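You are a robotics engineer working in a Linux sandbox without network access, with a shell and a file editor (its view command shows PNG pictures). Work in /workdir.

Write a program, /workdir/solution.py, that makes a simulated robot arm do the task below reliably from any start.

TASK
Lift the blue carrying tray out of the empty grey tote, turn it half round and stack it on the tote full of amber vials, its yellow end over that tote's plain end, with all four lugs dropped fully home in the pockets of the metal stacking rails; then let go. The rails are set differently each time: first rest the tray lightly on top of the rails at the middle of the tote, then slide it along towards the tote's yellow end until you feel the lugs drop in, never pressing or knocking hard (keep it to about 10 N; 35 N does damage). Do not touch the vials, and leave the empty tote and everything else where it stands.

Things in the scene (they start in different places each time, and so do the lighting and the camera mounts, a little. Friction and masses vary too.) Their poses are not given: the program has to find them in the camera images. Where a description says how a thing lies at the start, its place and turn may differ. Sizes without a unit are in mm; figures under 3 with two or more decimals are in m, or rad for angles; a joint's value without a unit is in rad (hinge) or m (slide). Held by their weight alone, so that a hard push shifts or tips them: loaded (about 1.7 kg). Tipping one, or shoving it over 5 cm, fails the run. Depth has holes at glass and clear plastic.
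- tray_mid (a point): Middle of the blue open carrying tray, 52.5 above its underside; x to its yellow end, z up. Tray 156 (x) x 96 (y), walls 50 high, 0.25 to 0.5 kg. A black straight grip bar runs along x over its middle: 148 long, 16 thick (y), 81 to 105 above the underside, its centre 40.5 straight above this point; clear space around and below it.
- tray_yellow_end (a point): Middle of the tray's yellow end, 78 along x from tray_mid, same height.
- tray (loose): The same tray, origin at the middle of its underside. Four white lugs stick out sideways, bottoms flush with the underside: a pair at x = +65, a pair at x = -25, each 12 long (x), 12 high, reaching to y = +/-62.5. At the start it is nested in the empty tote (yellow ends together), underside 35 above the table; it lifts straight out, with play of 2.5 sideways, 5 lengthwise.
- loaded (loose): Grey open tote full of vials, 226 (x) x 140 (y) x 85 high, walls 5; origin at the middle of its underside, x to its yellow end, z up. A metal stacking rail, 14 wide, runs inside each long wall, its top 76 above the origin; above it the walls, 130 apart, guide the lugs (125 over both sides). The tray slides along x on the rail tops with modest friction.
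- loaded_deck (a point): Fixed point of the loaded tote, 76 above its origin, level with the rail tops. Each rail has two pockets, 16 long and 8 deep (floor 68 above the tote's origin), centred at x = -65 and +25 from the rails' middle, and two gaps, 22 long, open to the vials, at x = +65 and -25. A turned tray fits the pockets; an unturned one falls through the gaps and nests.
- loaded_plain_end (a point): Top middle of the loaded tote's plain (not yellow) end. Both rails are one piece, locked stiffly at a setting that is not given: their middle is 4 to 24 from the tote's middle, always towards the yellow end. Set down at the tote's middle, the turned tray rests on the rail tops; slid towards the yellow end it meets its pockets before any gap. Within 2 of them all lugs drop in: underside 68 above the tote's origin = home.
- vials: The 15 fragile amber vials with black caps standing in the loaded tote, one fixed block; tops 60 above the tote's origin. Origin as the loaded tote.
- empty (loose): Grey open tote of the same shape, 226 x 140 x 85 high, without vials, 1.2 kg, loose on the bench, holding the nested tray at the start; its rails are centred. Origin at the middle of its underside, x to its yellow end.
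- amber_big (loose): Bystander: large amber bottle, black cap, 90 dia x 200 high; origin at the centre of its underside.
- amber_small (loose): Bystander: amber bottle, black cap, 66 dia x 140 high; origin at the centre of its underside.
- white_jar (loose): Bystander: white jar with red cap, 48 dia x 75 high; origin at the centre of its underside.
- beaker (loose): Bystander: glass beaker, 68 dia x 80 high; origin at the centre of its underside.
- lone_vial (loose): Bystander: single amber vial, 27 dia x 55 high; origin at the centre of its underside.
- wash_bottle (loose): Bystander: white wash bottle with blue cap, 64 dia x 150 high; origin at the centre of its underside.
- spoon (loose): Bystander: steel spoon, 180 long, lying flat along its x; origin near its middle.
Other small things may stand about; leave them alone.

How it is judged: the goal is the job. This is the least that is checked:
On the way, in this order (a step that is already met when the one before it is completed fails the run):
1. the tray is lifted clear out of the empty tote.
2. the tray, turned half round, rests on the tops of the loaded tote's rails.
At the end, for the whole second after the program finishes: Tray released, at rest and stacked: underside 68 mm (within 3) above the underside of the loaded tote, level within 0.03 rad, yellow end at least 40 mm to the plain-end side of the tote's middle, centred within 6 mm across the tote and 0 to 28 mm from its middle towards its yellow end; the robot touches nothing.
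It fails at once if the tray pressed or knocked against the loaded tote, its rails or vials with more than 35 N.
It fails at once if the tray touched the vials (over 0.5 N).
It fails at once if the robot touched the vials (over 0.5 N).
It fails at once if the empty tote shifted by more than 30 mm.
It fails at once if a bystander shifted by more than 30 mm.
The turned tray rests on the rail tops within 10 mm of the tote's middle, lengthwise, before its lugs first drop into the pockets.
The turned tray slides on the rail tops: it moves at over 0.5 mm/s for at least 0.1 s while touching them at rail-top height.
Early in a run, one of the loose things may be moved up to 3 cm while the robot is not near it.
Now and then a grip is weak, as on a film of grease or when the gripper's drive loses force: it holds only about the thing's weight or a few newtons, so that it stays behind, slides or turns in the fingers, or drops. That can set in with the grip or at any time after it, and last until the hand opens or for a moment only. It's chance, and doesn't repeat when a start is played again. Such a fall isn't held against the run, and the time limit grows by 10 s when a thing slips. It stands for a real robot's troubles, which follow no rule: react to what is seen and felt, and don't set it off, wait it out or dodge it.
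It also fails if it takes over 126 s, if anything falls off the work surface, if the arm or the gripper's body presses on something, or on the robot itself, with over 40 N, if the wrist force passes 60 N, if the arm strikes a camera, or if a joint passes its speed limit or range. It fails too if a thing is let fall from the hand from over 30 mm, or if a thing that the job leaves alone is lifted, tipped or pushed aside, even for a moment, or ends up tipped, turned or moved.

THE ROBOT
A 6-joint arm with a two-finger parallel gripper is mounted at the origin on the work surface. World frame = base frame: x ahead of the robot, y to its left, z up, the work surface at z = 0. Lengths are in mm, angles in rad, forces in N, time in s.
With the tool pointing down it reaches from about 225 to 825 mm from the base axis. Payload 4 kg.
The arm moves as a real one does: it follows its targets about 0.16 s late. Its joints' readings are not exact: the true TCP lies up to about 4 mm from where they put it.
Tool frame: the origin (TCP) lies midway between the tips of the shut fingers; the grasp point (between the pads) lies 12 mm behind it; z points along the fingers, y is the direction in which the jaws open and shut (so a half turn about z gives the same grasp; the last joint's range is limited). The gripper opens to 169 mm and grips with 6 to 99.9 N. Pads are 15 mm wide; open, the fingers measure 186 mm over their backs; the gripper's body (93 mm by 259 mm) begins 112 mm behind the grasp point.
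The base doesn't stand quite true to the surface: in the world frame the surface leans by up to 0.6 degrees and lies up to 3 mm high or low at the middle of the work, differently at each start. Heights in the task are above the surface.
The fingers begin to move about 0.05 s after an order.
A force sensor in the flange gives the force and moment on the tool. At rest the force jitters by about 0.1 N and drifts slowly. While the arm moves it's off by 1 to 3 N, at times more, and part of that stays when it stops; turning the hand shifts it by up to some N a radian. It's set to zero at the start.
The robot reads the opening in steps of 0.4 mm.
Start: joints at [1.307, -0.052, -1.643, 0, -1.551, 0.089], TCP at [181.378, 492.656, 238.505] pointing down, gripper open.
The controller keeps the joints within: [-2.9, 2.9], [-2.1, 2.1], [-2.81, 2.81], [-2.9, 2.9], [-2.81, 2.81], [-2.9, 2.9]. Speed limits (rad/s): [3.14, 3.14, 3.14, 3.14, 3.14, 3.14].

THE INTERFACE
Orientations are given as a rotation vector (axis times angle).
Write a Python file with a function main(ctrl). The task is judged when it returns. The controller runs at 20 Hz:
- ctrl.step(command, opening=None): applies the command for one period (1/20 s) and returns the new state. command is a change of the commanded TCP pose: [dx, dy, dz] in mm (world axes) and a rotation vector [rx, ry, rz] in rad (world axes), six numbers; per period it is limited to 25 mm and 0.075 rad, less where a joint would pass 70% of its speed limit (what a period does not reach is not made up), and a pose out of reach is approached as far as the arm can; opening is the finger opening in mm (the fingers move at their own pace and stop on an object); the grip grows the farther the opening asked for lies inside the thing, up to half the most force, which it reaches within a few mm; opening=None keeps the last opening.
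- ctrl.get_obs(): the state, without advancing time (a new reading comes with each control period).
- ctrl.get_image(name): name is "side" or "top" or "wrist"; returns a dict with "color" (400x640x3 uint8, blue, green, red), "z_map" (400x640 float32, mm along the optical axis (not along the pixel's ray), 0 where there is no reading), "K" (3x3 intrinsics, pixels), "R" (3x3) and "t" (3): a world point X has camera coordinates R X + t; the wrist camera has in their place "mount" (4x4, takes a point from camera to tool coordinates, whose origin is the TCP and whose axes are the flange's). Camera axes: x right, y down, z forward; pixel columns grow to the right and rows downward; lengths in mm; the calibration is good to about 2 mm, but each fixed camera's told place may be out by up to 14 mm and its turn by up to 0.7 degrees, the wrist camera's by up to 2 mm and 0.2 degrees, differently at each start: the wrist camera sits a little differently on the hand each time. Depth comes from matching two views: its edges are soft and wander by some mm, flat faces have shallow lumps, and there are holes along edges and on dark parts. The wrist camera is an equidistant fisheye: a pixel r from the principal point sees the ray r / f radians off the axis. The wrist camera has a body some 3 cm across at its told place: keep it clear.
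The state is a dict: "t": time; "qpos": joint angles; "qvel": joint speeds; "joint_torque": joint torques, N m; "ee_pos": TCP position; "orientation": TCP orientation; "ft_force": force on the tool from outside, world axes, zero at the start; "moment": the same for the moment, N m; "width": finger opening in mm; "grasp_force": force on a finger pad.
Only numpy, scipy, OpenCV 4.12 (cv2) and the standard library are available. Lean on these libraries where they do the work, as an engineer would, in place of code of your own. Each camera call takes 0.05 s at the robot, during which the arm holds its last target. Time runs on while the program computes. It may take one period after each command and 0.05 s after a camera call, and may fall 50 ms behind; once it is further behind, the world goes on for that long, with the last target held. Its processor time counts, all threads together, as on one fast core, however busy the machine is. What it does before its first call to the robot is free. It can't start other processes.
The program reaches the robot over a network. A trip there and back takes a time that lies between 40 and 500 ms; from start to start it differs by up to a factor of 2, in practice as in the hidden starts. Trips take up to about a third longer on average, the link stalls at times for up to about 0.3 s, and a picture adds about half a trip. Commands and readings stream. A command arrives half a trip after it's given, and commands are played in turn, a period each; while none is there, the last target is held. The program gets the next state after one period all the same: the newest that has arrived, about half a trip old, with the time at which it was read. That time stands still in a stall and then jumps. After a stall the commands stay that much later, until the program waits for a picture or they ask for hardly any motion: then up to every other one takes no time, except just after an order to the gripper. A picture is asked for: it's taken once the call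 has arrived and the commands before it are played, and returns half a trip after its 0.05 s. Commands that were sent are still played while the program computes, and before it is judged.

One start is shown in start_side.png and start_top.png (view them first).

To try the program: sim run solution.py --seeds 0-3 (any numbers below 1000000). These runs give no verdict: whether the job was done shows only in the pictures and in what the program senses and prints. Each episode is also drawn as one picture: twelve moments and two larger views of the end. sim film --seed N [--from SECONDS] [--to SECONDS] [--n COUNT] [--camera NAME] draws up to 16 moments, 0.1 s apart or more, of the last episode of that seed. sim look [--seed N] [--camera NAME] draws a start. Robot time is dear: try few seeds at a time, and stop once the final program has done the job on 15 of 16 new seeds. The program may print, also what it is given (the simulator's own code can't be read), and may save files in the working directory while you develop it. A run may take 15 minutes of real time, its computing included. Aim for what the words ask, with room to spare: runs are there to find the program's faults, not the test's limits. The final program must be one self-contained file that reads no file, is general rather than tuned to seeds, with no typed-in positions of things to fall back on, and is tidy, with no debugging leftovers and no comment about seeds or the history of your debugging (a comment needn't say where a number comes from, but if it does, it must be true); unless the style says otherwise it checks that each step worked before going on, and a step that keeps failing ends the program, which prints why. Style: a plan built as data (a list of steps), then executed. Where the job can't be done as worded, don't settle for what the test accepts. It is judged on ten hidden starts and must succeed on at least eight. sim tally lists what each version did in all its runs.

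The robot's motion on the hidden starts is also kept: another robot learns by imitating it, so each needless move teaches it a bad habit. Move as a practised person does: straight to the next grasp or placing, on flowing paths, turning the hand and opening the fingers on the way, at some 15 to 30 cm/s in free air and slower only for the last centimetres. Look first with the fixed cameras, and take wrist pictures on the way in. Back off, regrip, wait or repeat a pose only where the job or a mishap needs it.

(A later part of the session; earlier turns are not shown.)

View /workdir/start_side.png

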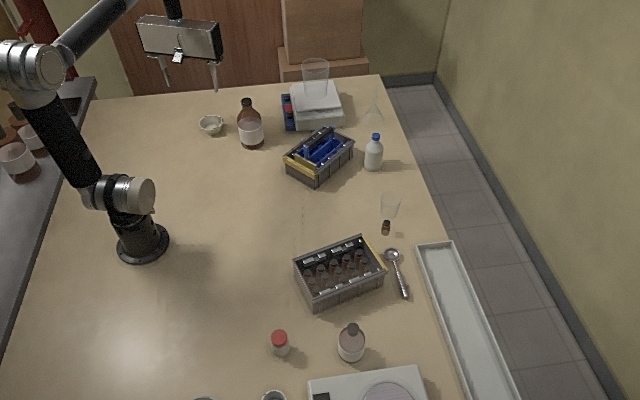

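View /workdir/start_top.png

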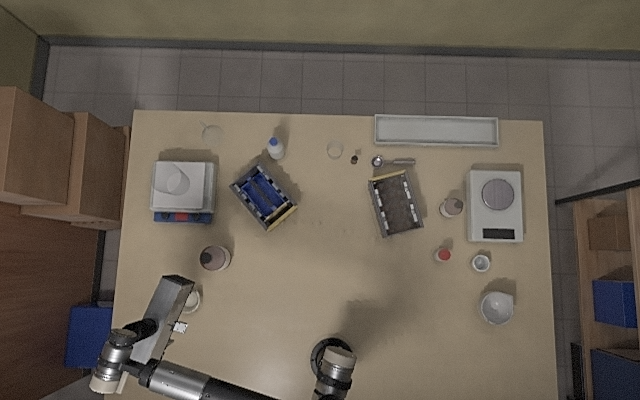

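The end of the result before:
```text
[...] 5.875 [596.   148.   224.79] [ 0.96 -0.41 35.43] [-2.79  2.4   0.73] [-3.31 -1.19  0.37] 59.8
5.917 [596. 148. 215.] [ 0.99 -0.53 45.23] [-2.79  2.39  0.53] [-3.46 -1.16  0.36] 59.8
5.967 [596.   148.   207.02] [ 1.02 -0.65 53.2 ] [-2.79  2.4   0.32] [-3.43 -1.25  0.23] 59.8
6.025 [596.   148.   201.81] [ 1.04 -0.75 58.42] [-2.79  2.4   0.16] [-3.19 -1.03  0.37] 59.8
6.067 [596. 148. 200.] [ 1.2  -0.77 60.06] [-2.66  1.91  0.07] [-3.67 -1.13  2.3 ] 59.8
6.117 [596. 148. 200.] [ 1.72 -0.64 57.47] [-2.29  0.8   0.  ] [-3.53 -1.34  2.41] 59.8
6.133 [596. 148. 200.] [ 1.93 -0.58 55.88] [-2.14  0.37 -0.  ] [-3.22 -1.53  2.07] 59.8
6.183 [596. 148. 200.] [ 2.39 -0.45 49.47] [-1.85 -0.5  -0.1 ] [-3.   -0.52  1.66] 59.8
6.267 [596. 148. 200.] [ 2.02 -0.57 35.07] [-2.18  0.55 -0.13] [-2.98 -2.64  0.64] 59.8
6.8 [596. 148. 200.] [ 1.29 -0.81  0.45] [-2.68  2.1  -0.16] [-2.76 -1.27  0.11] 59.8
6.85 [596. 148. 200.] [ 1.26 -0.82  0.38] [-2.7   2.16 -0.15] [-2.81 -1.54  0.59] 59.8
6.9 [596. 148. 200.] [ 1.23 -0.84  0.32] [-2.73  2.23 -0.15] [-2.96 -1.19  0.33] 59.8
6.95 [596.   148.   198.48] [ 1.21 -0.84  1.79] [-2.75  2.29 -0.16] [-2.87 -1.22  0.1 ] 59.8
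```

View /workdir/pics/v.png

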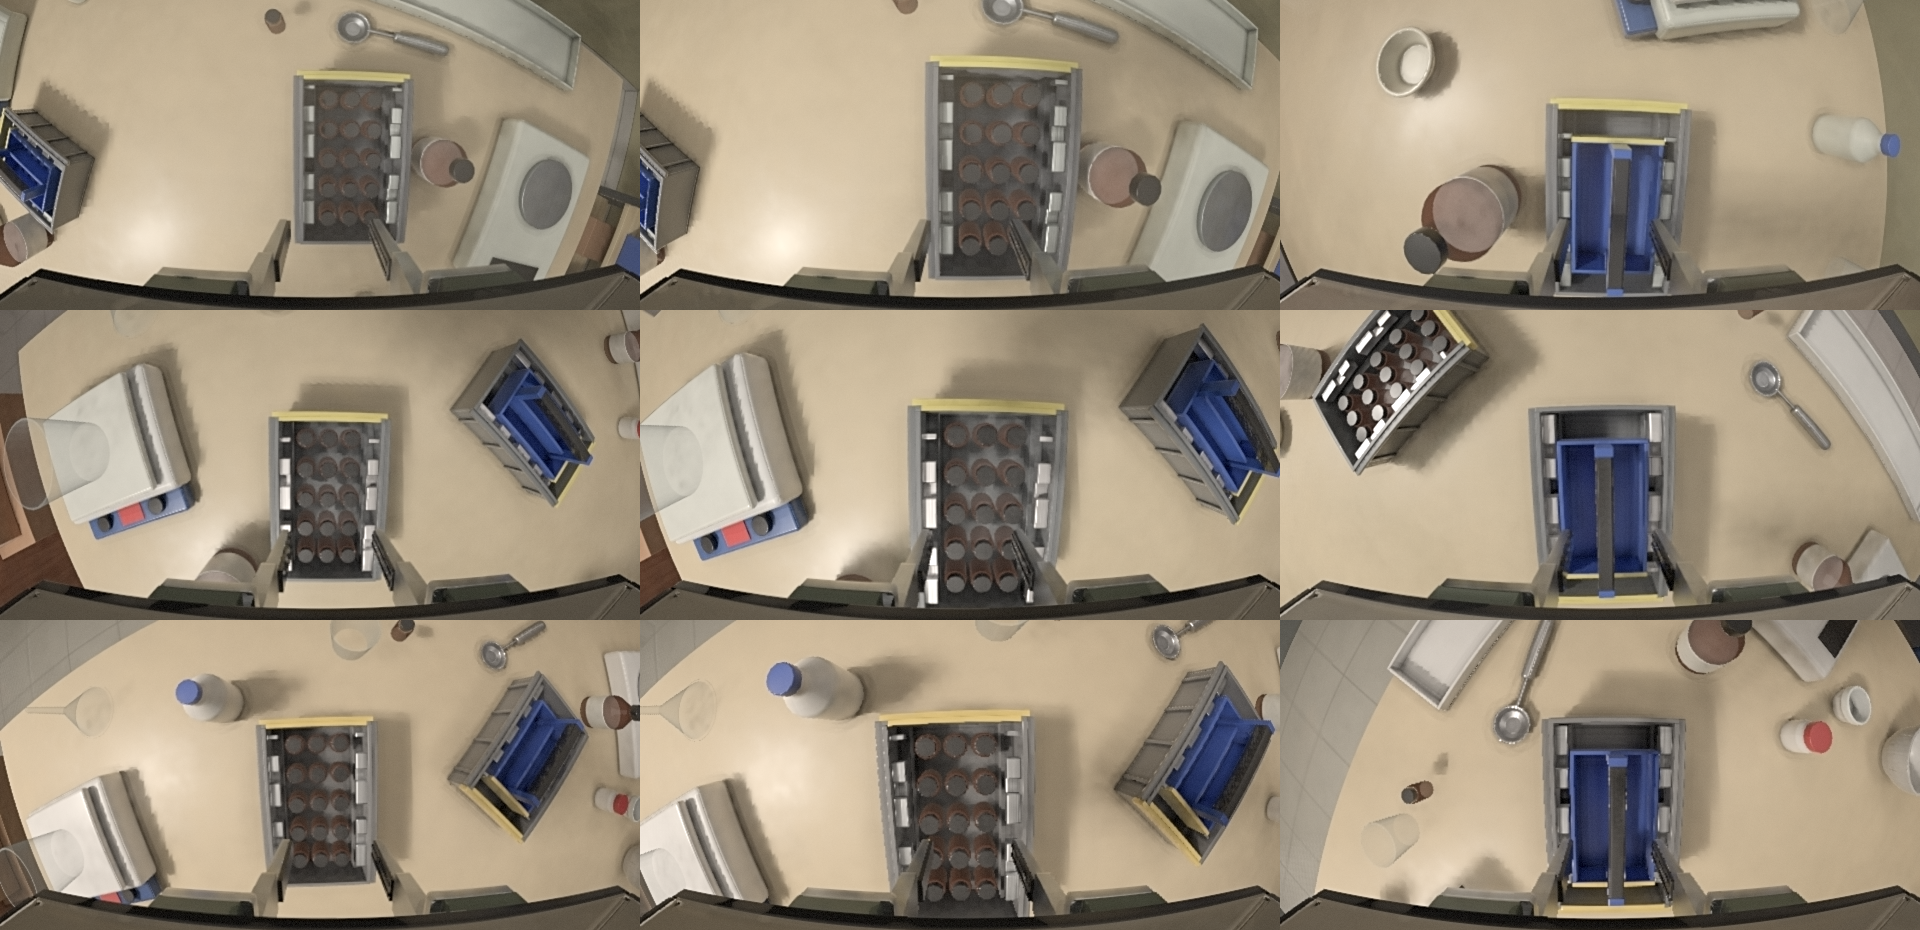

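```bash
cd /workdir; cat > util.py <<'E'
import numpy as np, cv2, pickle, glob
from scipy.spatial.transform import Rotation as Rot
np.set_printoptions(precision=2,suppress=True,linewidth=200)
def campose(im,o):
    T=np.eye(4);T[:3,:3]=Rot.from_rotvec(o['orientation']).as_matrix();T[:3,3]=o['ee_pos'];return T@im['mount']
def wcloud(im,T):
    K=im['K'];v,u=np.mgrid[:400,:640];a=(u-K[0,2])/K[0,0];b=(v-K[1,2])/K[1,1];r=np.hypot(a,b);s=np.tan(r)/r
    z=im['z_map'];return np.dstack([a*s*z,b*s*z,z])@T[:3,:3].T+T[:3,3]
def proj(im,T,P):
    c=(P-T[:3,3])@T[:3,:3];r=np.hypot(c[...,0],c[...,1]);s=np.arctan2(r,c[...,2])/r;K=im['K']
    return (K[0,2]+K[0,0]*c[...,0]*s).astype('f4'),(K[1,2]+K[1,1]*c[...,1]*s).astype('f4')
def ortho(im,T,p,a,z,res=.4,L=140,Wd=100):
    X,Y=np.meshgrid(np.arange(L,-L,-res),np.arange(Wd,-Wd,-res),indexing='ij')
    P=np.dstack([p[0]+X*np.cos(a)-Y*np.sin(a),p[1]+X*np.sin(a)+Y*np.cos(a),0*X+z])
    u,v=proj(im,T,P);W=wcloud(im,T)[...,2].astype('f4');W[im['z_map']==0]=-99
    return cv2.remap(im['color'],u,v,cv2.INTER_CUBIC),cv2.remap(W,u,v,cv2.INTER_NEAREST)
def jet(h,a=0,b=150):
    j=cv2.applyColorMap(np.clip((h-a)*255/(b-a),0,255).astype('u1'),cv2.COLORMAP_JET);j[h<-90]=0;return j
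E
cat > view2.py <<'E'
from util import *
for tag,nm in (('L160','v'),('E190','w')):
  cols=[]
  for f in sorted(glob.glob('data/p_*')):
    d=pickle.load(open(f,'rb'))
    for t,im,a,b,c in d['pics']:
        if t==tag:
            p,an=(d['pl'],d['al']) if tag[0]=='L' else (d['pe'],d['ae'])
            A,h=ortho(im,campose(im,b),p,an,85)
            cols.append(np.vstack([A,jet(h,40,100) if tag[0]=='L' else jet(h,30,150)]))
  cv2.imwrite(f'pics/{nm}.png',np.hstack(cols))
E
python view2.py
```

View /workdir/pics/v.png

View /workdir/pics/w.png

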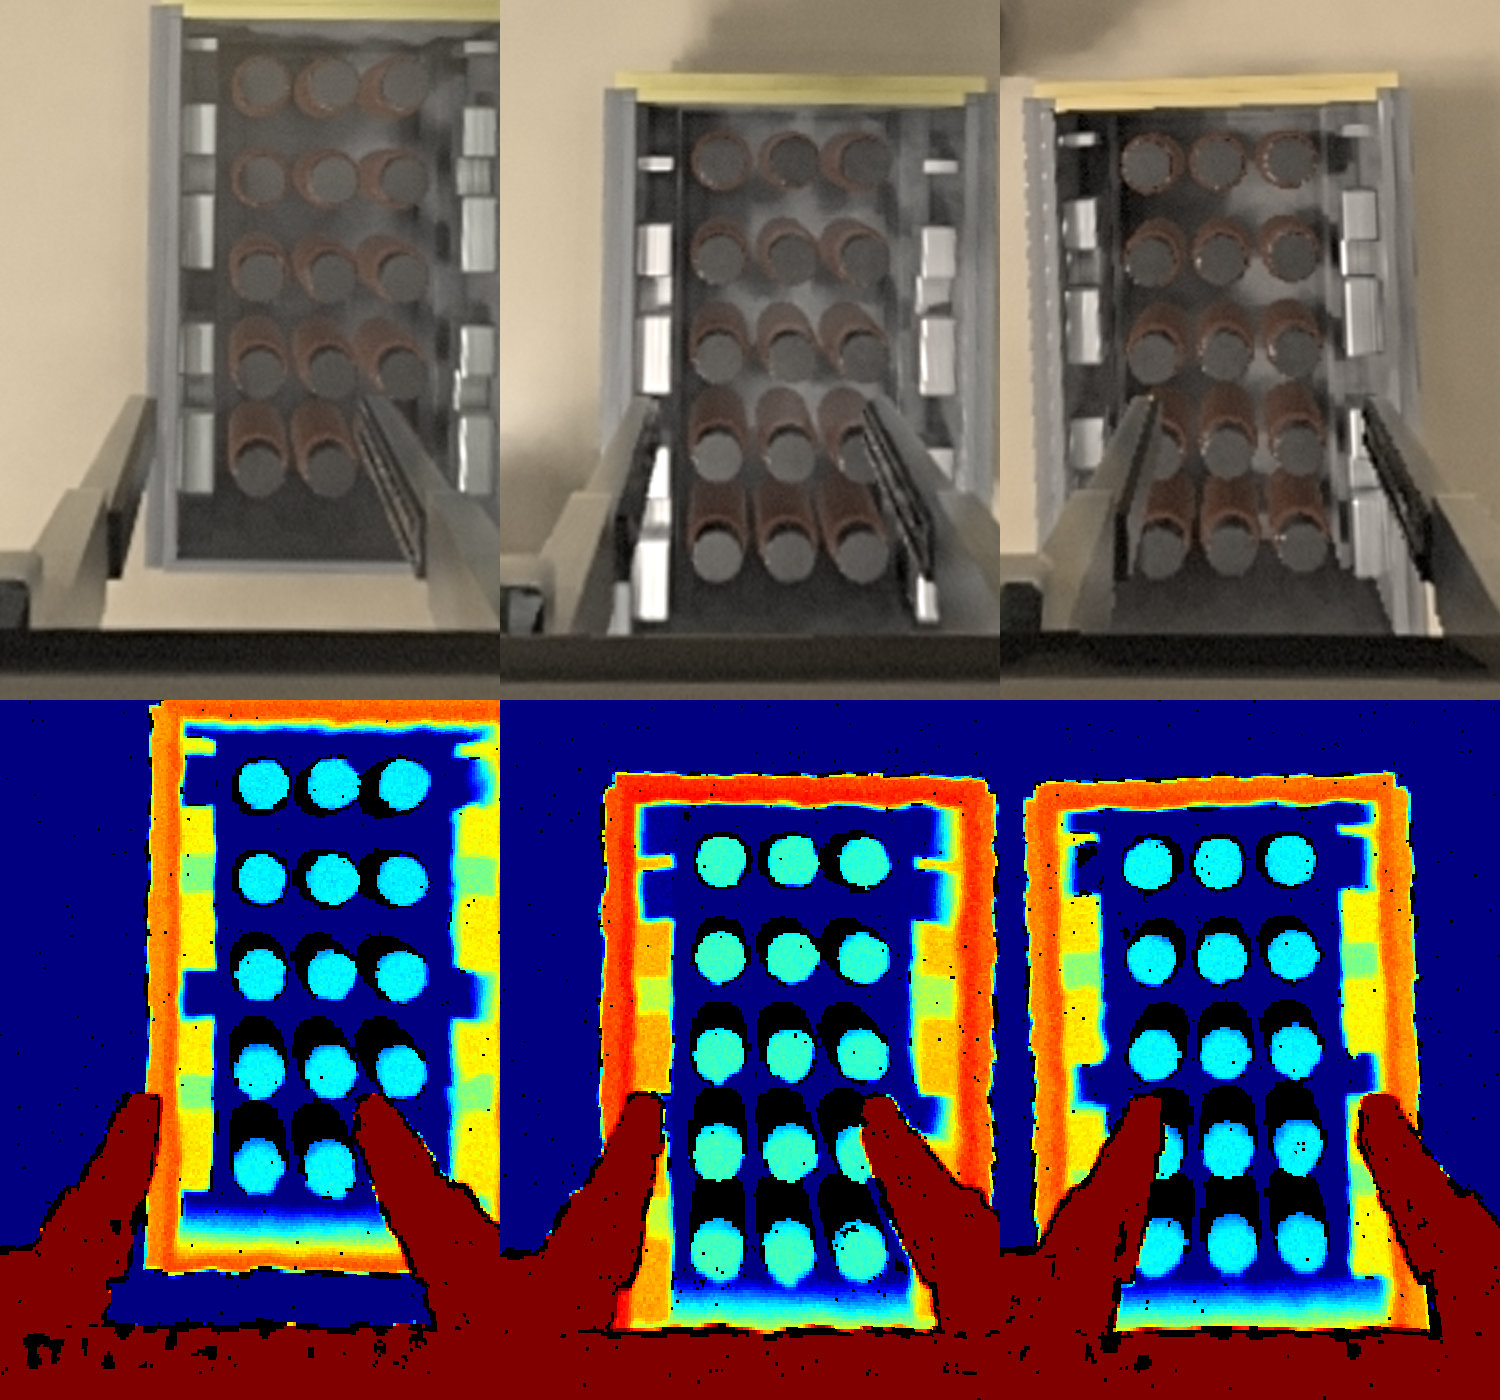

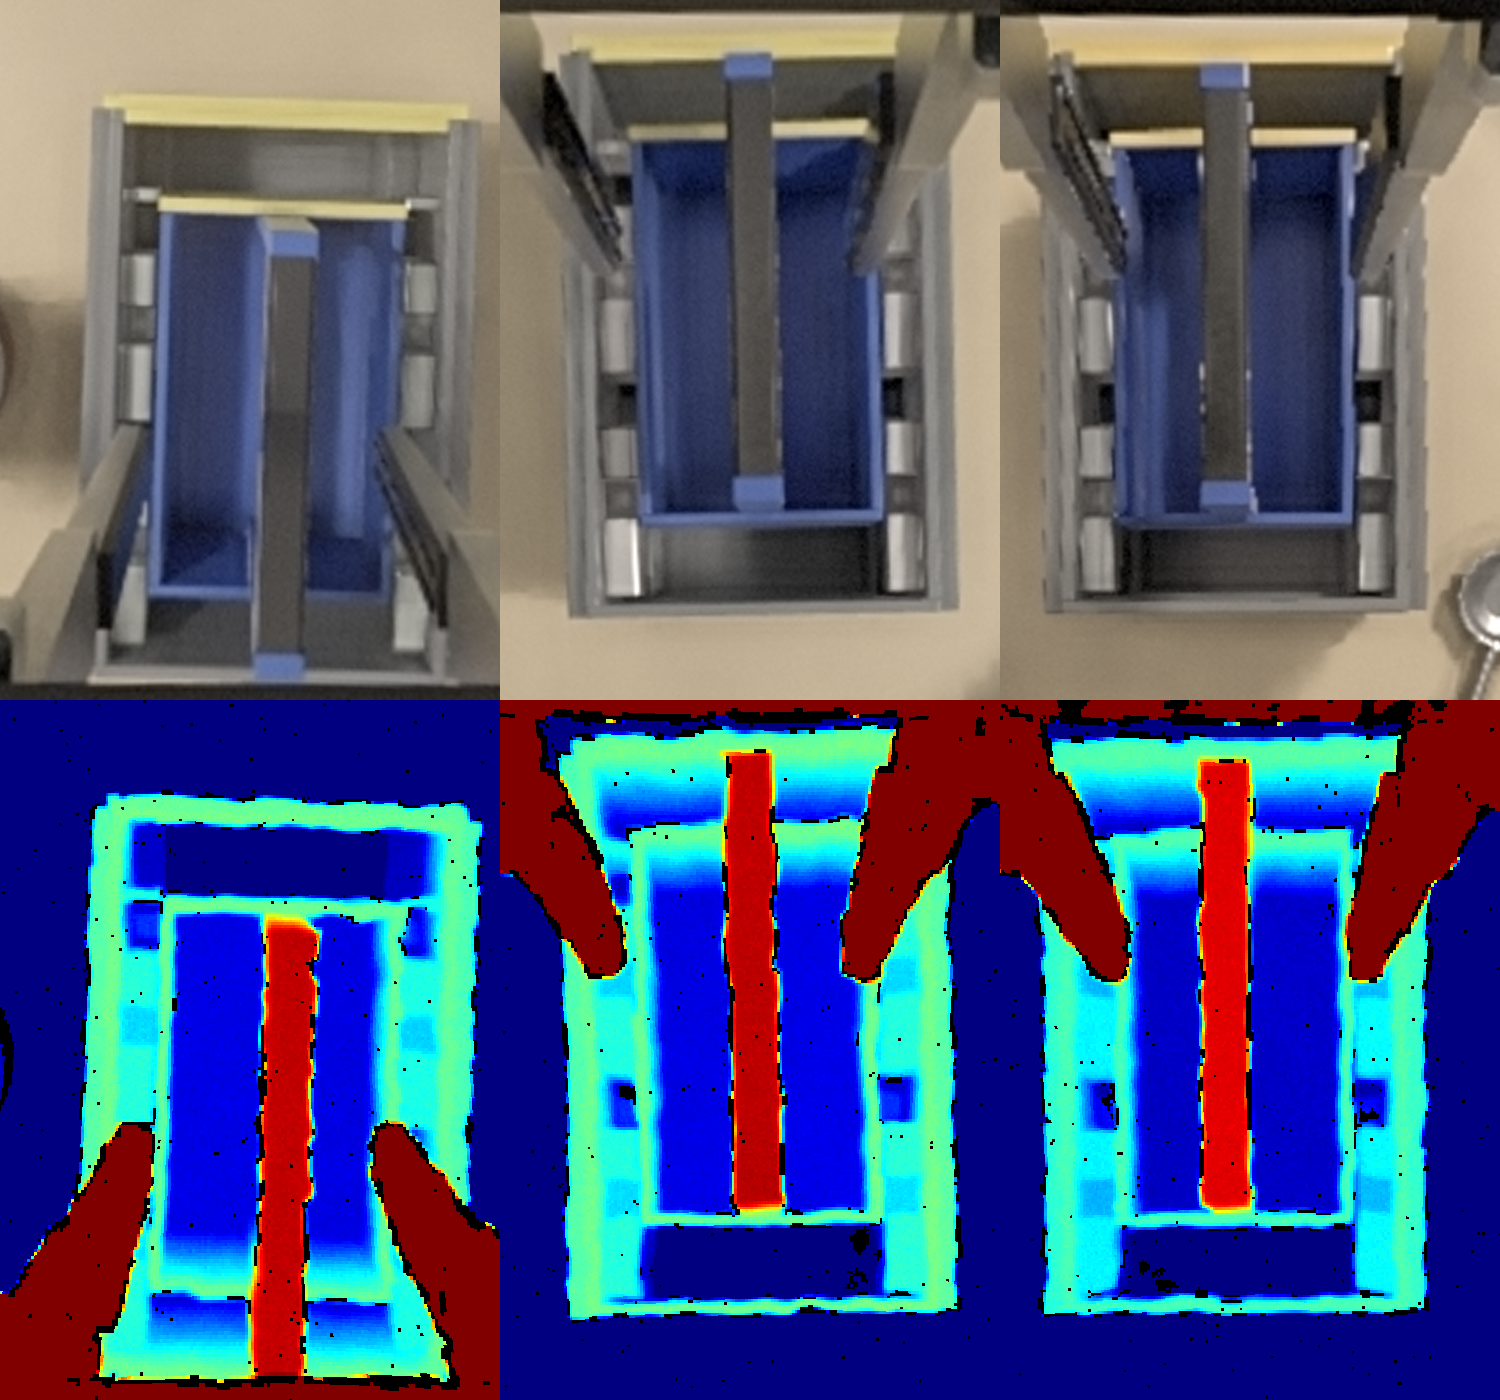

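```bash
cd /workdir; cat > view3.py <<'E'
from util import *
from scipy.optimize import minimize
from scipy.ndimage import map_coordinates, gaussian_filter
for f in sorted(glob.glob('data/p_*')):
  d=pickle.load(open(f,'rb'));print(f)
  for t,im,a,b,c in d['pics']:
    p,an=(d['pl'],d['al']) if t[0]=='L' else (d['pe'],d['ae'])
    T=campose(im,b);W=wcloud(im,T);ok=im['z_map']>0
    P=W[ok&(abs(W[...,2])<15)&(np.hypot(W[...,0]-p[0],W[...,1]-p[1])<250)];A=np.c_[P[:,:2]-p,np.ones(len(P))];c=np.array([0,0,np.median(P[:,2])])
    for tol in(6,3,2,1.5):m=abs(A@c-P[:,2])<tol;c=np.linalg.lstsq(A[m],P[m,2],rcond=None)[0]
    Hh=(W[...,2]-(W[...,:2]-p)@c[:2]-c[2]).astype('f4');Hh[~ok]=np.nan
    def samp(x,X,Y,z=85,img=Hh):
        Q=np.dstack([x[0]+X*np.cos(x[2])-Y*np.sin(x[2]),x[1]+X*np.sin(x[2])+Y*np.cos(x[2]),0*X]);Q[...,2]=z+(Q[...,:2]-p)@c[:2]+c[2]
        return cv2.remap(img,*proj(im,T,Q),cv2.INTER_LINEAR)
    g=np.arange(-190,190,1.);X,Y=np.meshgrid(g,g,indexing='ij');h=samp([*p,an],X,Y)
    M=((h>78)&(h<90)).astype('f4')-(h<30);M=gaussian_filter(M,1.5)
    best=(-9,)
    for da in np.radians(np.arange(-5,5.1,.25)):
        u=X*np.cos(da)+Y*np.sin(da);v=-X*np.sin(da)+Y*np.cos(da);dd=np.maximum(abs(u-3)-116,abs(v)-76)
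        k=(np.clip(-dd,-1,1)*(abs(dd)<5)).astype('f4')[55:-54,55:-54]
        S=cv2.matchTemplate(M,k,cv2.TM_CCORR);i,j=np.unravel_index(S.argmax(),S.shape)
        if S.max()>best[0]:best=(S.max(),i-55,j-55,da)
    _,i,j,da=best;x=[p[0]+i*np.cos(an)-j*np.sin(an),p[1]+i*np.sin(an)+j*np.cos(an),an+da]
    print(t,'plane',c*[1e3,1e3,1],'pose',np.array(x)*[1,1,57.3],'resid',np.std(A[m]@c-P[m,2]))
    if t in('L160','E160') :
        gray=im['color'].astype('f4').mean(2)
        ys=np.arange(44,82,1.);X,Y=np.meshgrid(np.arange(0,100,1.)*(1 if t[0]=='L' or np.cos(an-np.arctan2(T[1,3]-p[1],T[0,3]-p[0]))>0 else -1),ys,indexing='ij')
        np.set_printoptions(precision=0,linewidth=250)
        print('  y ',ys)
        for s in(1,-1):print('  h ',np.nanmedian(samp(x,X,Y*s),0));print('  g ',np.nanmedian(samp(x,X,Y*s,img=gray),0))
        xs=np.arange(100,125,1.);print('  x',xs);Y,X=np.meshgrid(np.r_[-50:-15,15:50]*1.,xs,indexing='ij')
        for s in(1,-1):print('  h ',np.nanmedian(samp(x,X*s,Y),0));print('  g ',np.nanmedian(samp(x,X*s,Y,img=gray),0))
        np.set_printoptions(precision=2)
        print('  hist',[(k/2,n) for k,n in enumerate(np.histogram(h[np.isfinite(h)],np.arange(-.25,150,.5))[0].tolist()) if n>350 and k>10])
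E
python view3.py 2>/dev/null
```

```text
data/p_428_320.pkl
L260 plane [-6.4   1.13  3.46] pose [ 592.72 -275.03   15.5 ] resid 0.7251108339806602
L200 plane [-5.39  0.66  1.78] pose [ 593.95 -275.71   15.5 ] resid 0.7048824144943036
L160 plane [-4.97  0.41  2.45] pose [ 592.99 -275.99   15.5 ] resid 0.6875836668813464
  y  [44. 45. 46. 47. 48. 49. 50. 51. 52. 53. 54. 55. 56. 57. 58. 59. 60. 61. 62. 63. 64. 65. 66. 67. 68. 69. 70. 71. 72. 73. 74. 75. 76. 77. 78. 79. 80. 81.]
  h  [ 5.  5.  5.  5.  6. 16. 36. 57. 70. 73. 74. 74. 73. 74. 74. 74. 74. 75. 75. 75. 77. 82. 84. 85. 85. 84. 83. 82. 82. 82. 82. 81. 78. 36.  8.  1.  0. -0.]
  g  [ 78.  75.  73.  74.  75.  75.  82. 115. 157. 166. 165. 155. 137. 122. 119. 116. 113. 105. 103.  97. 100. 125. 146. 148. 146. 143. 136. 136. 137. 137. 139. 142. 148. 162. 177. 179. 179. 179.]
  h  [51. 60. 65. 68. 71. 72. 72. 73. 74. 74. 74. 74. 74. 74. 75. 75. 75. 75. 77. 79. 81. 83. 85. 85. 85. 85. 84. 83. 82. 82. 82. 81. 75. 57. 32. 10.  3.  1.]
  g  [ 82.  84.  83.  87. 122. 157. 152. 150. 146. 154. 150. 140. 141. 142. 130. 126. 118. 108.  93.  98. 104. 114. 122. 122. 121. 118. 109. 105. 106. 109. 114. 114. 112. 112. 121. 125. 125. 126.]
  x [100. 101. 102. 103. 104. 105. 106. 107. 108. 109. 110. 111. 112. 113. 114. 115. 116. 117. 118. 119. 120. 121. 122. 123. 124.]
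  h  [23. 31. 39. 47. 54. 62. 69. 76. 81. 85. 86. 86. 86. 85. 85. 84. 84. 83. 79. 51. 14.  4.  0.  0.  0.]
  g  [ 81.  83.  95. 107. 110. 108. 107. 108. 133. 174. 184. 181. 179. 175. 166. 168. 171. 174. 175. 161. 137. 131. 134. 136. 135.]
  h  [ 72.  74.  76.  78.  80.  82.  83.  84.  84.  84.  83. 229.  44.  17.   5.   1.   0.   0.   0.   0.   0.   0.   0.   0.   0.]
  g  [ 61.  61.  60.  60.  59.  61.  74.  99. 120. 127. 127. 130. 141. 150. 151. 151. 153. 153. 153. 153. 154. 156. 155. 156. 157.]
  hist [(5.5, 1062), (6.0, 489), (35.0, 420), (59.0, 456), (59.5, 1019), (60.0, 1218), (60.5, 688), (75.5, 665), (76.0, 872), (76.5, 482), (81.5, 546), (82.0, 761), (82.5, 610), (83.0, 472), (83.5, 572), (84.0, 694), (84.5, 857), (85.0, 698), (85.5, 417)]
E240 plane [-9.08  1.96  3.95] pose [433.11 299.15  74.26] resid 0.7164491665050307
E190 plane [-8.5   2.49  2.94] pose [434.32 299.87  74.26] resid 0.7024939052903115
E160 plane [-8.13  2.66  2.81] pose [434.08 298.9   74.26] resid 0.6892282463558436
  y  [44. 45. 46. 47. 48. 49. 50. 51. 52. 53. 54. 55. 56. 57. 58. 59. 60. 61. 62. 63. 64. 65. 66. 67. 68. 69. 70. 71. 72. 73. 74. 75. 76. 77. 78. 79. 80. 81.]
  h  [80. 84. 84. 82. 76. 72. 70. 69. 71. 72. 71. 71. 69. 69. 68. 69. 70. 70. 71. 75. 79. 83. 85. 85. 85. 84. 83. 82. 82. 82. 82. 81. 77. 61. 21.  2.  0.  0.]
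  g  [ 98. 126. 140. 137. 120.  93.  97. 111. 109. 101.  95.  96.  94.  85.  81.  80.  85.  83.  81.  80.  89. 122. 143. 146. 146. 144. 139. 135. 134. 135. 138. 141. 145. 159. 175. 179. 178. 177.]
  h  [84. 84. 84. 80. 75. 72. 70. 69. 69. 69. 69. 71. 70. 71. 72. 72. 73. 75. 77. 79. 82. 83. 84. 85. 85. 84. 84. 83. 82. 82. 82. 81. 75. 54. 16.  3.  1.  0.]
  g  [104. 108. 104.  95.  89. 104. 109. 102. 102. 111. 118. 120. 121. 120. 120. 120. 119. 110. 107. 110. 119. 132. 141. 140. 138. 133. 120. 119. 120. 125. 133. 135. 132. 119. 118. 119. 119. 119.]
  x [100. 101. 102. 103. 104. 105. 106. 107. 108. 109. 110. 111. 112. 113. 114. 115. 116. 117. 118. 119. 120. 121. 122. 123. 124.]
  h  [ 5.  5.  5.  6.  6.  6. 13. 32. 59. 79. 85. 86. 86. 86. 85. 84. 84. 84. 81. 65. 25.  4.  1.  0.  0.]
  g  [ 92.  91.  88.  85.  84.  81.  79.  80. 119. 174. 188. 185. 183. 180. 179. 179. 181. 182. 184. 182. 174. 171. 174. 175. 176.]
  h  [302. 303. 303. 304. 304. 304. 305. 305. 305. 306. 306. 307. 307. 307. 308. 308. 308. 309. 309. 309. 310. 310. 310. 311. 311.]
  g  [ 43.  43.  42.  42.  42.  43.  45.  47.  50.  55.  62.  76.  94. 110. 116. 116. 115. 115. 116. 118. 118. 118. 117. 117. 116.]
  hist [(5.5, 519), (38.0, 425), (38.5, 1472), (39.0, 2222), (39.5, 1373), (40.0, 479), (75.5, 509), (76.0, 644), (76.5, 431), (81.5, 486), (82.0, 611), (82.5, 554), (83.0, 458), (83.5, 581), (84.0, 740), (84.5, 820), (85.0, 725), (85.5, 407), (139.5, 706), (140.0, 815)]
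data/p_496_-68.pkl
L260 plane [-1.25 10.38  6.06] pose [459.11 282.76 -17.25] resid 0.7270650878465457
L200 plane [-0.56 10.67  5.17] pose [461.15 264.49 -16.25] resid 0.7038704861343404
L160 plane [-0.37 10.91  5.64] pose [462.11 264.22 -16.25] resid 0.6875992479468632
  y  [44. 45. 46. 47. 48. 49. 50. 51. 52. 53. 54. 55. 56. 57. 58. 59. 60. 61. 62. 63. 64. 65. 66. 67. 68. 69. 70. 71. 72. 73. 74. 75. 76. 77. 78. 79. 80. 81.]
  h  [ 5.  6.  7. 14. 27. 35. 51. 66. 71. 72. 72. 73. 73. 72. 73. 72. 72. 73. 73. 74. 77. 80. 84. 85. 85. 85. 84. 83. 82. 82. 82. 82. 80. 71. 32.  8.  2.  0.]
  g  [ 39.  39.  48.  62.  65.  53.  81. 161. 213. 217. 210. 203. 172. 148. 141. 127. 121. 119. 108.  92.  88. 110. 139. 151. 150. 147. 141. 139. 141. 140. 141. 144. 148. 159. 176. 185. 185. 184.]
  h  [45. 59. 66. 68. 70. 71. 70. 69. 69. 70. 70. 69. 69. 70. 69. 69. 71. 74. 77. 79. 81. 83. 85. 85. 85. 85. 84. 83. 83. 82. 82. 81. 73. 52. 23.  5.  1.  0.]
  g  [ 99. 100. 101. 107. 138. 168. 167. 166. 164. 162. 159. 157. 155. 155. 148. 134. 116. 120. 110. 103. 112. 118. 124. 127. 127. 125. 115. 112. 115. 117. 123. 125. 121. 116. 119. 122. 123. 124.]
  x [100. 101. 102. 103. 104. 105. 106. 107. 108. 109. 110. 111. 112. 113. 114. 115. 116. 117. 118. 119. 120. 121. 122. 123. 124.]
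  h  [ 5.  5.  5.  6.  9. 21. 39. 58. 76. 84. 86. 86. 86. 85. 85. 84. 84. 83. 77. 48. 12.  1.  0.  0.  0.]
  g  [ 81.  75.  70.  69.  73.  81.  93. 111. 143. 157. 156. 153. 150. 144. 145. 147. 148. 151. 149. 130. 118. 117. 117. 118. 117.]
  h  [150. 286. 290. 296. 298. 298. 299. 299. 300. 300. 301. 301. 301. 302. 302. 302. 303. 303. 304. 304. 304. 305. 305. 305. 306.]
  g  [61. 63. 52. 45. 41. 40. 41. 41. 39. 39. 39. 38. 38. 36. 34. 33. 32. 34. 40. 53. 73. 87. 90. 90. 89.]
  hist [(5.5, 1007), (6.0, 479), (35.0, 389), (35.5, 397), (59.5, 685), (60.0, 1236), (60.5, 1139), (61.0, 397), (76.0, 561), (76.5, 477), (82.0, 492), (82.5, 463), (84.0, 410), (84.5, 572), (85.0, 611), (85.5, 430)]
E240 plane [0.29 9.31 3.74] pose [ 487.99  -68.88 -143.01] resid 0.7197217021465209
E190 plane [1.15 9.35 3.02] pose [ 488.57  -69.69 -143.01] resid 0.7011846828734669
E160 plane [0.6  9.41 3.69] pose [ 488.57  -69.69 -143.01] resid 0.6858297539868464
  y  [44. 45. 46. 47. 48. 49. 50. 51. 52. 53. 54. 55. 56. 57. 58. 59. 60. 61. 62. 63. 64. 65. 66. 67. 68. 69. 70. 71. 72. 73. 74. 75. 76. 77. 78. 79. 80. 81.]
  h  [80. 83. 84. 81. 76. 73. 74. 75. 76. 76. 76. 76. 76. 76. 76. 76. 76. 76. 77. 79. 81. 84. 85. 85. 85. 84. 83. 83. 82. 82. 82. 81. 72. 42. 13.  2.  0. -0.]
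  g  [ 67.  76.  82.  79.  77. 101. 114. 110. 119. 126. 133. 133. 134. 133. 127. 121. 114. 103.  88.  84.  99. 122. 138. 137. 135. 127. 113. 108. 115. 121. 128. 132. 129. 123. 126. 129. 129. 129.]
  h  [81. 84. 84. 82. 76. 71. 72. 74. 75. 76. 76. 76. 76. 76. 76. 76. 76. 76. 76. 77. 79. 82. 84. 85. 85. 85. 84. 83. 82. 82. 82. 81. 78. 63. 17.  3.  1.  0.]
  g  [ 96. 123. 129. 123.  97.  78. 109. 162. 180. 181. 182. 173. 151. 129. 120. 114. 104.  91.  88.  84.  82.  97. 127. 141. 143. 143. 139. 130. 127. 127. 129. 132. 136. 154. 177. 184. 183. 182.]
  x [100. 101. 102. 103. 104. 105. 106. 107. 108. 109. 110. 111. 112. 113. 114. 115. 116. 117. 118. 119. 120. 121. 122. 123. 124.]
  h  [ 71.  73.  78.  81. 176. 241. 285. 295. 298. 300. 300. 301. 301. 301. 302. 302. 303. 303. 303. 304. 304. 304. 305. 305. 305.]
  g  [77. 76. 76. 78. 80. 82. 76. 63. 55. 53. 53. 54. 54. 53. 53. 52. 51. 50. 48. 48. 48. 49. 50. 53. 62.]
  h  [ 5.  5.  6.  7. 15. 34. 53. 71. 82. 85. 85. 80. 61. 22.  3.  0. -0. -0.  0.  0. -0. -0. -0. -0.  0.]
  g  [ 56.  49.  45.  47.  50.  57.  68.  86. 121. 137. 135. 130. 137. 164. 170. 170. 172. 173. 172. 172. 173. 175. 177. 178. 178.]
  hist [(5.5, 614), (38.5, 1089), (39.0, 2133), (39.5, 1834), (40.0, 638), (75.5, 508), (76.0, 734), (76.5, 672), (81.5, 494), (82.0, 681), (82.5, 711), (83.0, 566), (83.5, 473), (84.0, 586), (84.5, 737), (85.0, 791), (85.5, 496), (139.5, 437), (140.0, 853), (140.5, 779)]
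data/p_588_-184.pkl
L260 plane [1.08 7.48 3.88] pose [588.18 160.64 -14.25] resid 0.7254164817374742
L200 plane [1.99 7.67 2.51] pose [589.14 160.37 -14.25] resid 0.708608882734754
L160 plane [2.75 7.88 2.46] pose [589.14 160.37 -14.25] resid 0.6916934420283314
  y  [44. 45. 46. 47. 48. 49. 50. 51. 52. 53. 54. 55. 56. 57. 58. 59. 60. 61. 62. 63. 64. 65. 66. 67. 68. 69. 70. 71. 72. 73. 74. 75. 76. 77. 78. 79. 80. 81.]
  h  [33. 35. 38. 47. 59. 66. 70. 73. 75. 75. 75. 75. 75. 75. 74. 73. 75. 75. 76. 78. 81. 84. 84. 85. 85. 84. 83. 82. 82. 82. 81. 80. 72. 42. 13.  1.  0.  0.]
  g  [ 45.  48.  52.  56.  63.  97. 136. 151. 152. 149. 150. 143. 120. 106. 101.  94.  97.  90.  71.  68.  81. 119. 147. 152. 151. 148. 141. 136. 136. 140. 143. 145. 157. 177. 186. 187. 186. 186.]
  h  [33. 35. 38. 48. 61. 68. 72. 74. 75. 73. 72. 73. 73. 73. 74. 74. 73. 74. 76. 78. 81. 84. 84. 85. 84. 84. 83. 82. 82. 82. 81. 80. 73. 43.  8.  2.  0.  0.]
  g  [ 78.  71.  71.  91. 101. 163. 171. 150. 152. 150. 147. 145. 144. 142. 137. 135. 128. 121. 115. 116. 124. 133. 132. 130. 129. 116. 103. 103. 108. 112. 118. 119. 113. 114. 117. 118. 118. 118.]
  x [100. 101. 102. 103. 104. 105. 106. 107. 108. 109. 110. 111. 112. 113. 114. 115. 116. 117. 118. 119. 120. 121. 122. 123. 124.]
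  h  [ 5.  5.  5.  6.  8. 17. 36. 59. 75. 83. 85. 85. 85. 85. 84. 84. 84. 83. 77. 62. 25.  3.  0. -0. -0.]
  g  [ 66.  66.  64.  64.  70.  72.  70.  87. 154. 187. 187. 184. 181. 174. 173. 174. 175. 177. 177. 166. 159. 161. 163. 163. 164.]
  h  [ 75.  87. 282. 289. 297. 300. 301. 301. 302. 302. 303. 303. 303. 304. 304. 304. 305. 305. 306. 306. 306. 307. 307. 308. 308.]
  g  [62. 54. 43. 28. 20. 18. 17. 18. 18. 19. 18. 18. 19. 21. 23. 26. 33. 40. 46. 57. 74. 86. 90. 91. 91.]
  hist [(5.5, 935), (6.0, 446), (59.0, 503), (59.5, 1057), (60.0, 1177), (60.5, 678), (75.5, 619), (76.0, 613), (81.5, 544), (82.0, 555), (82.5, 385), (83.5, 484), (84.0, 568), (84.5, 653), (85.0, 446)]
E240 plane [1.28 7.82 1.53] pose [ 577.56 -182.01  128.26] resid 0.7212973619221615
E190 plane [ 2.81  7.31 -0.52] pose [ 579.58 -182.97  127.76] resid 0.7037070642547323
E160 plane [2.17 7.52 0.86] pose [ 578.17 -182.79  128.76] resid 0.6893224733448051
  y  [44. 45. 46. 47. 48. 49. 50. 51. 52. 53. 54. 55. 56. 57. 58. 59. 60. 61. 62. 63. 64. 65. 66. 67. 68. 69. 70. 71. 72. 73. 74. 75. 76. 77. 78. 79. 80. 81.]
  h  [83. 84. 84. 81. 76. 74. 75. 75. 75. 75. 75. 75. 75. 75. 75. 75. 75. 75. 76. 78. 81. 83. 84. 85. 84. 84. 83. 82. 82. 82. 81. 79. 67. 41. 15.  3.  0.  0.]
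  g  [ 77.  86.  86.  82.  77.  93. 120. 125. 129. 134. 141. 146. 147. 145. 138. 130. 115. 105. 101. 103. 111. 133. 141. 142. 141. 132. 121. 119. 122. 127. 132. 132. 127. 122. 126. 128. 128. 128.]
  h  [79. 83. 84. 81. 70. 67. 70. 74. 75. 75. 75. 75. 75. 75. 75. 75. 75. 75. 75. 77. 80. 83. 84. 85. 84. 84. 83. 82. 82. 82. 82. 81. 73. 41.  9.  2.  0. -0.]
  g  [104. 123. 121. 108.  80.  77. 110. 155. 159. 156. 155. 151. 140. 122. 111.  99.  92.  82.  77.  80.  91. 118. 137. 138. 137. 134. 129. 126. 127. 129. 132. 134. 143. 165. 177. 178. 176. 176.]
  x [100. 101. 102. 103. 104. 105. 106. 107. 108. 109. 110. 111. 112. 113. 114. 115. 116. 117. 118. 119. 120. 121. 122. 123. 124.]
  h  [ 72.  74.  78.  82.  96.  nan 296. 299. 302. 303. 303. 304. 304. 304. 305. 305. 305. 306. 306. 307. 307. 307. 308. 308. 308.]
  g  [68. 70. 73. 73. 69. 54. 35. 19. 17. 17. 19. 20. 20. 20. 20. 19. 21. 21. 22. 25. 27. 29. 36. 54. 77.]
  h  [ 5.  5.  6.  9. 21. 44. 67. 78. 83. 84. 83. 74. 39. 11.  2.  0. -0. -0. -0. -0. -0.  0.  0.  0.  0.]
  g  [ 47.  39.  44.  57.  82.  93. 102. 119. 133. 136. 135. 130. 116. 113. 113. 115. 120. 123. 123. 124. 125. 128. 130. 131. 131.]
  hist [(5.5, 940), (6.0, 457), (38.0, 471), (38.5, 1666), (39.0, 2170), (39.5, 1303), (40.0, 426), (75.0, 382), (75.5, 730), (76.0, 679), (81.5, 544), (82.0, 612), (82.5, 486), (83.0, 424), (83.5, 483), (84.0, 684), (84.5, 679), (85.0, 390), (139.0, 566), (139.5, 1005), (140.0, 548)]
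```

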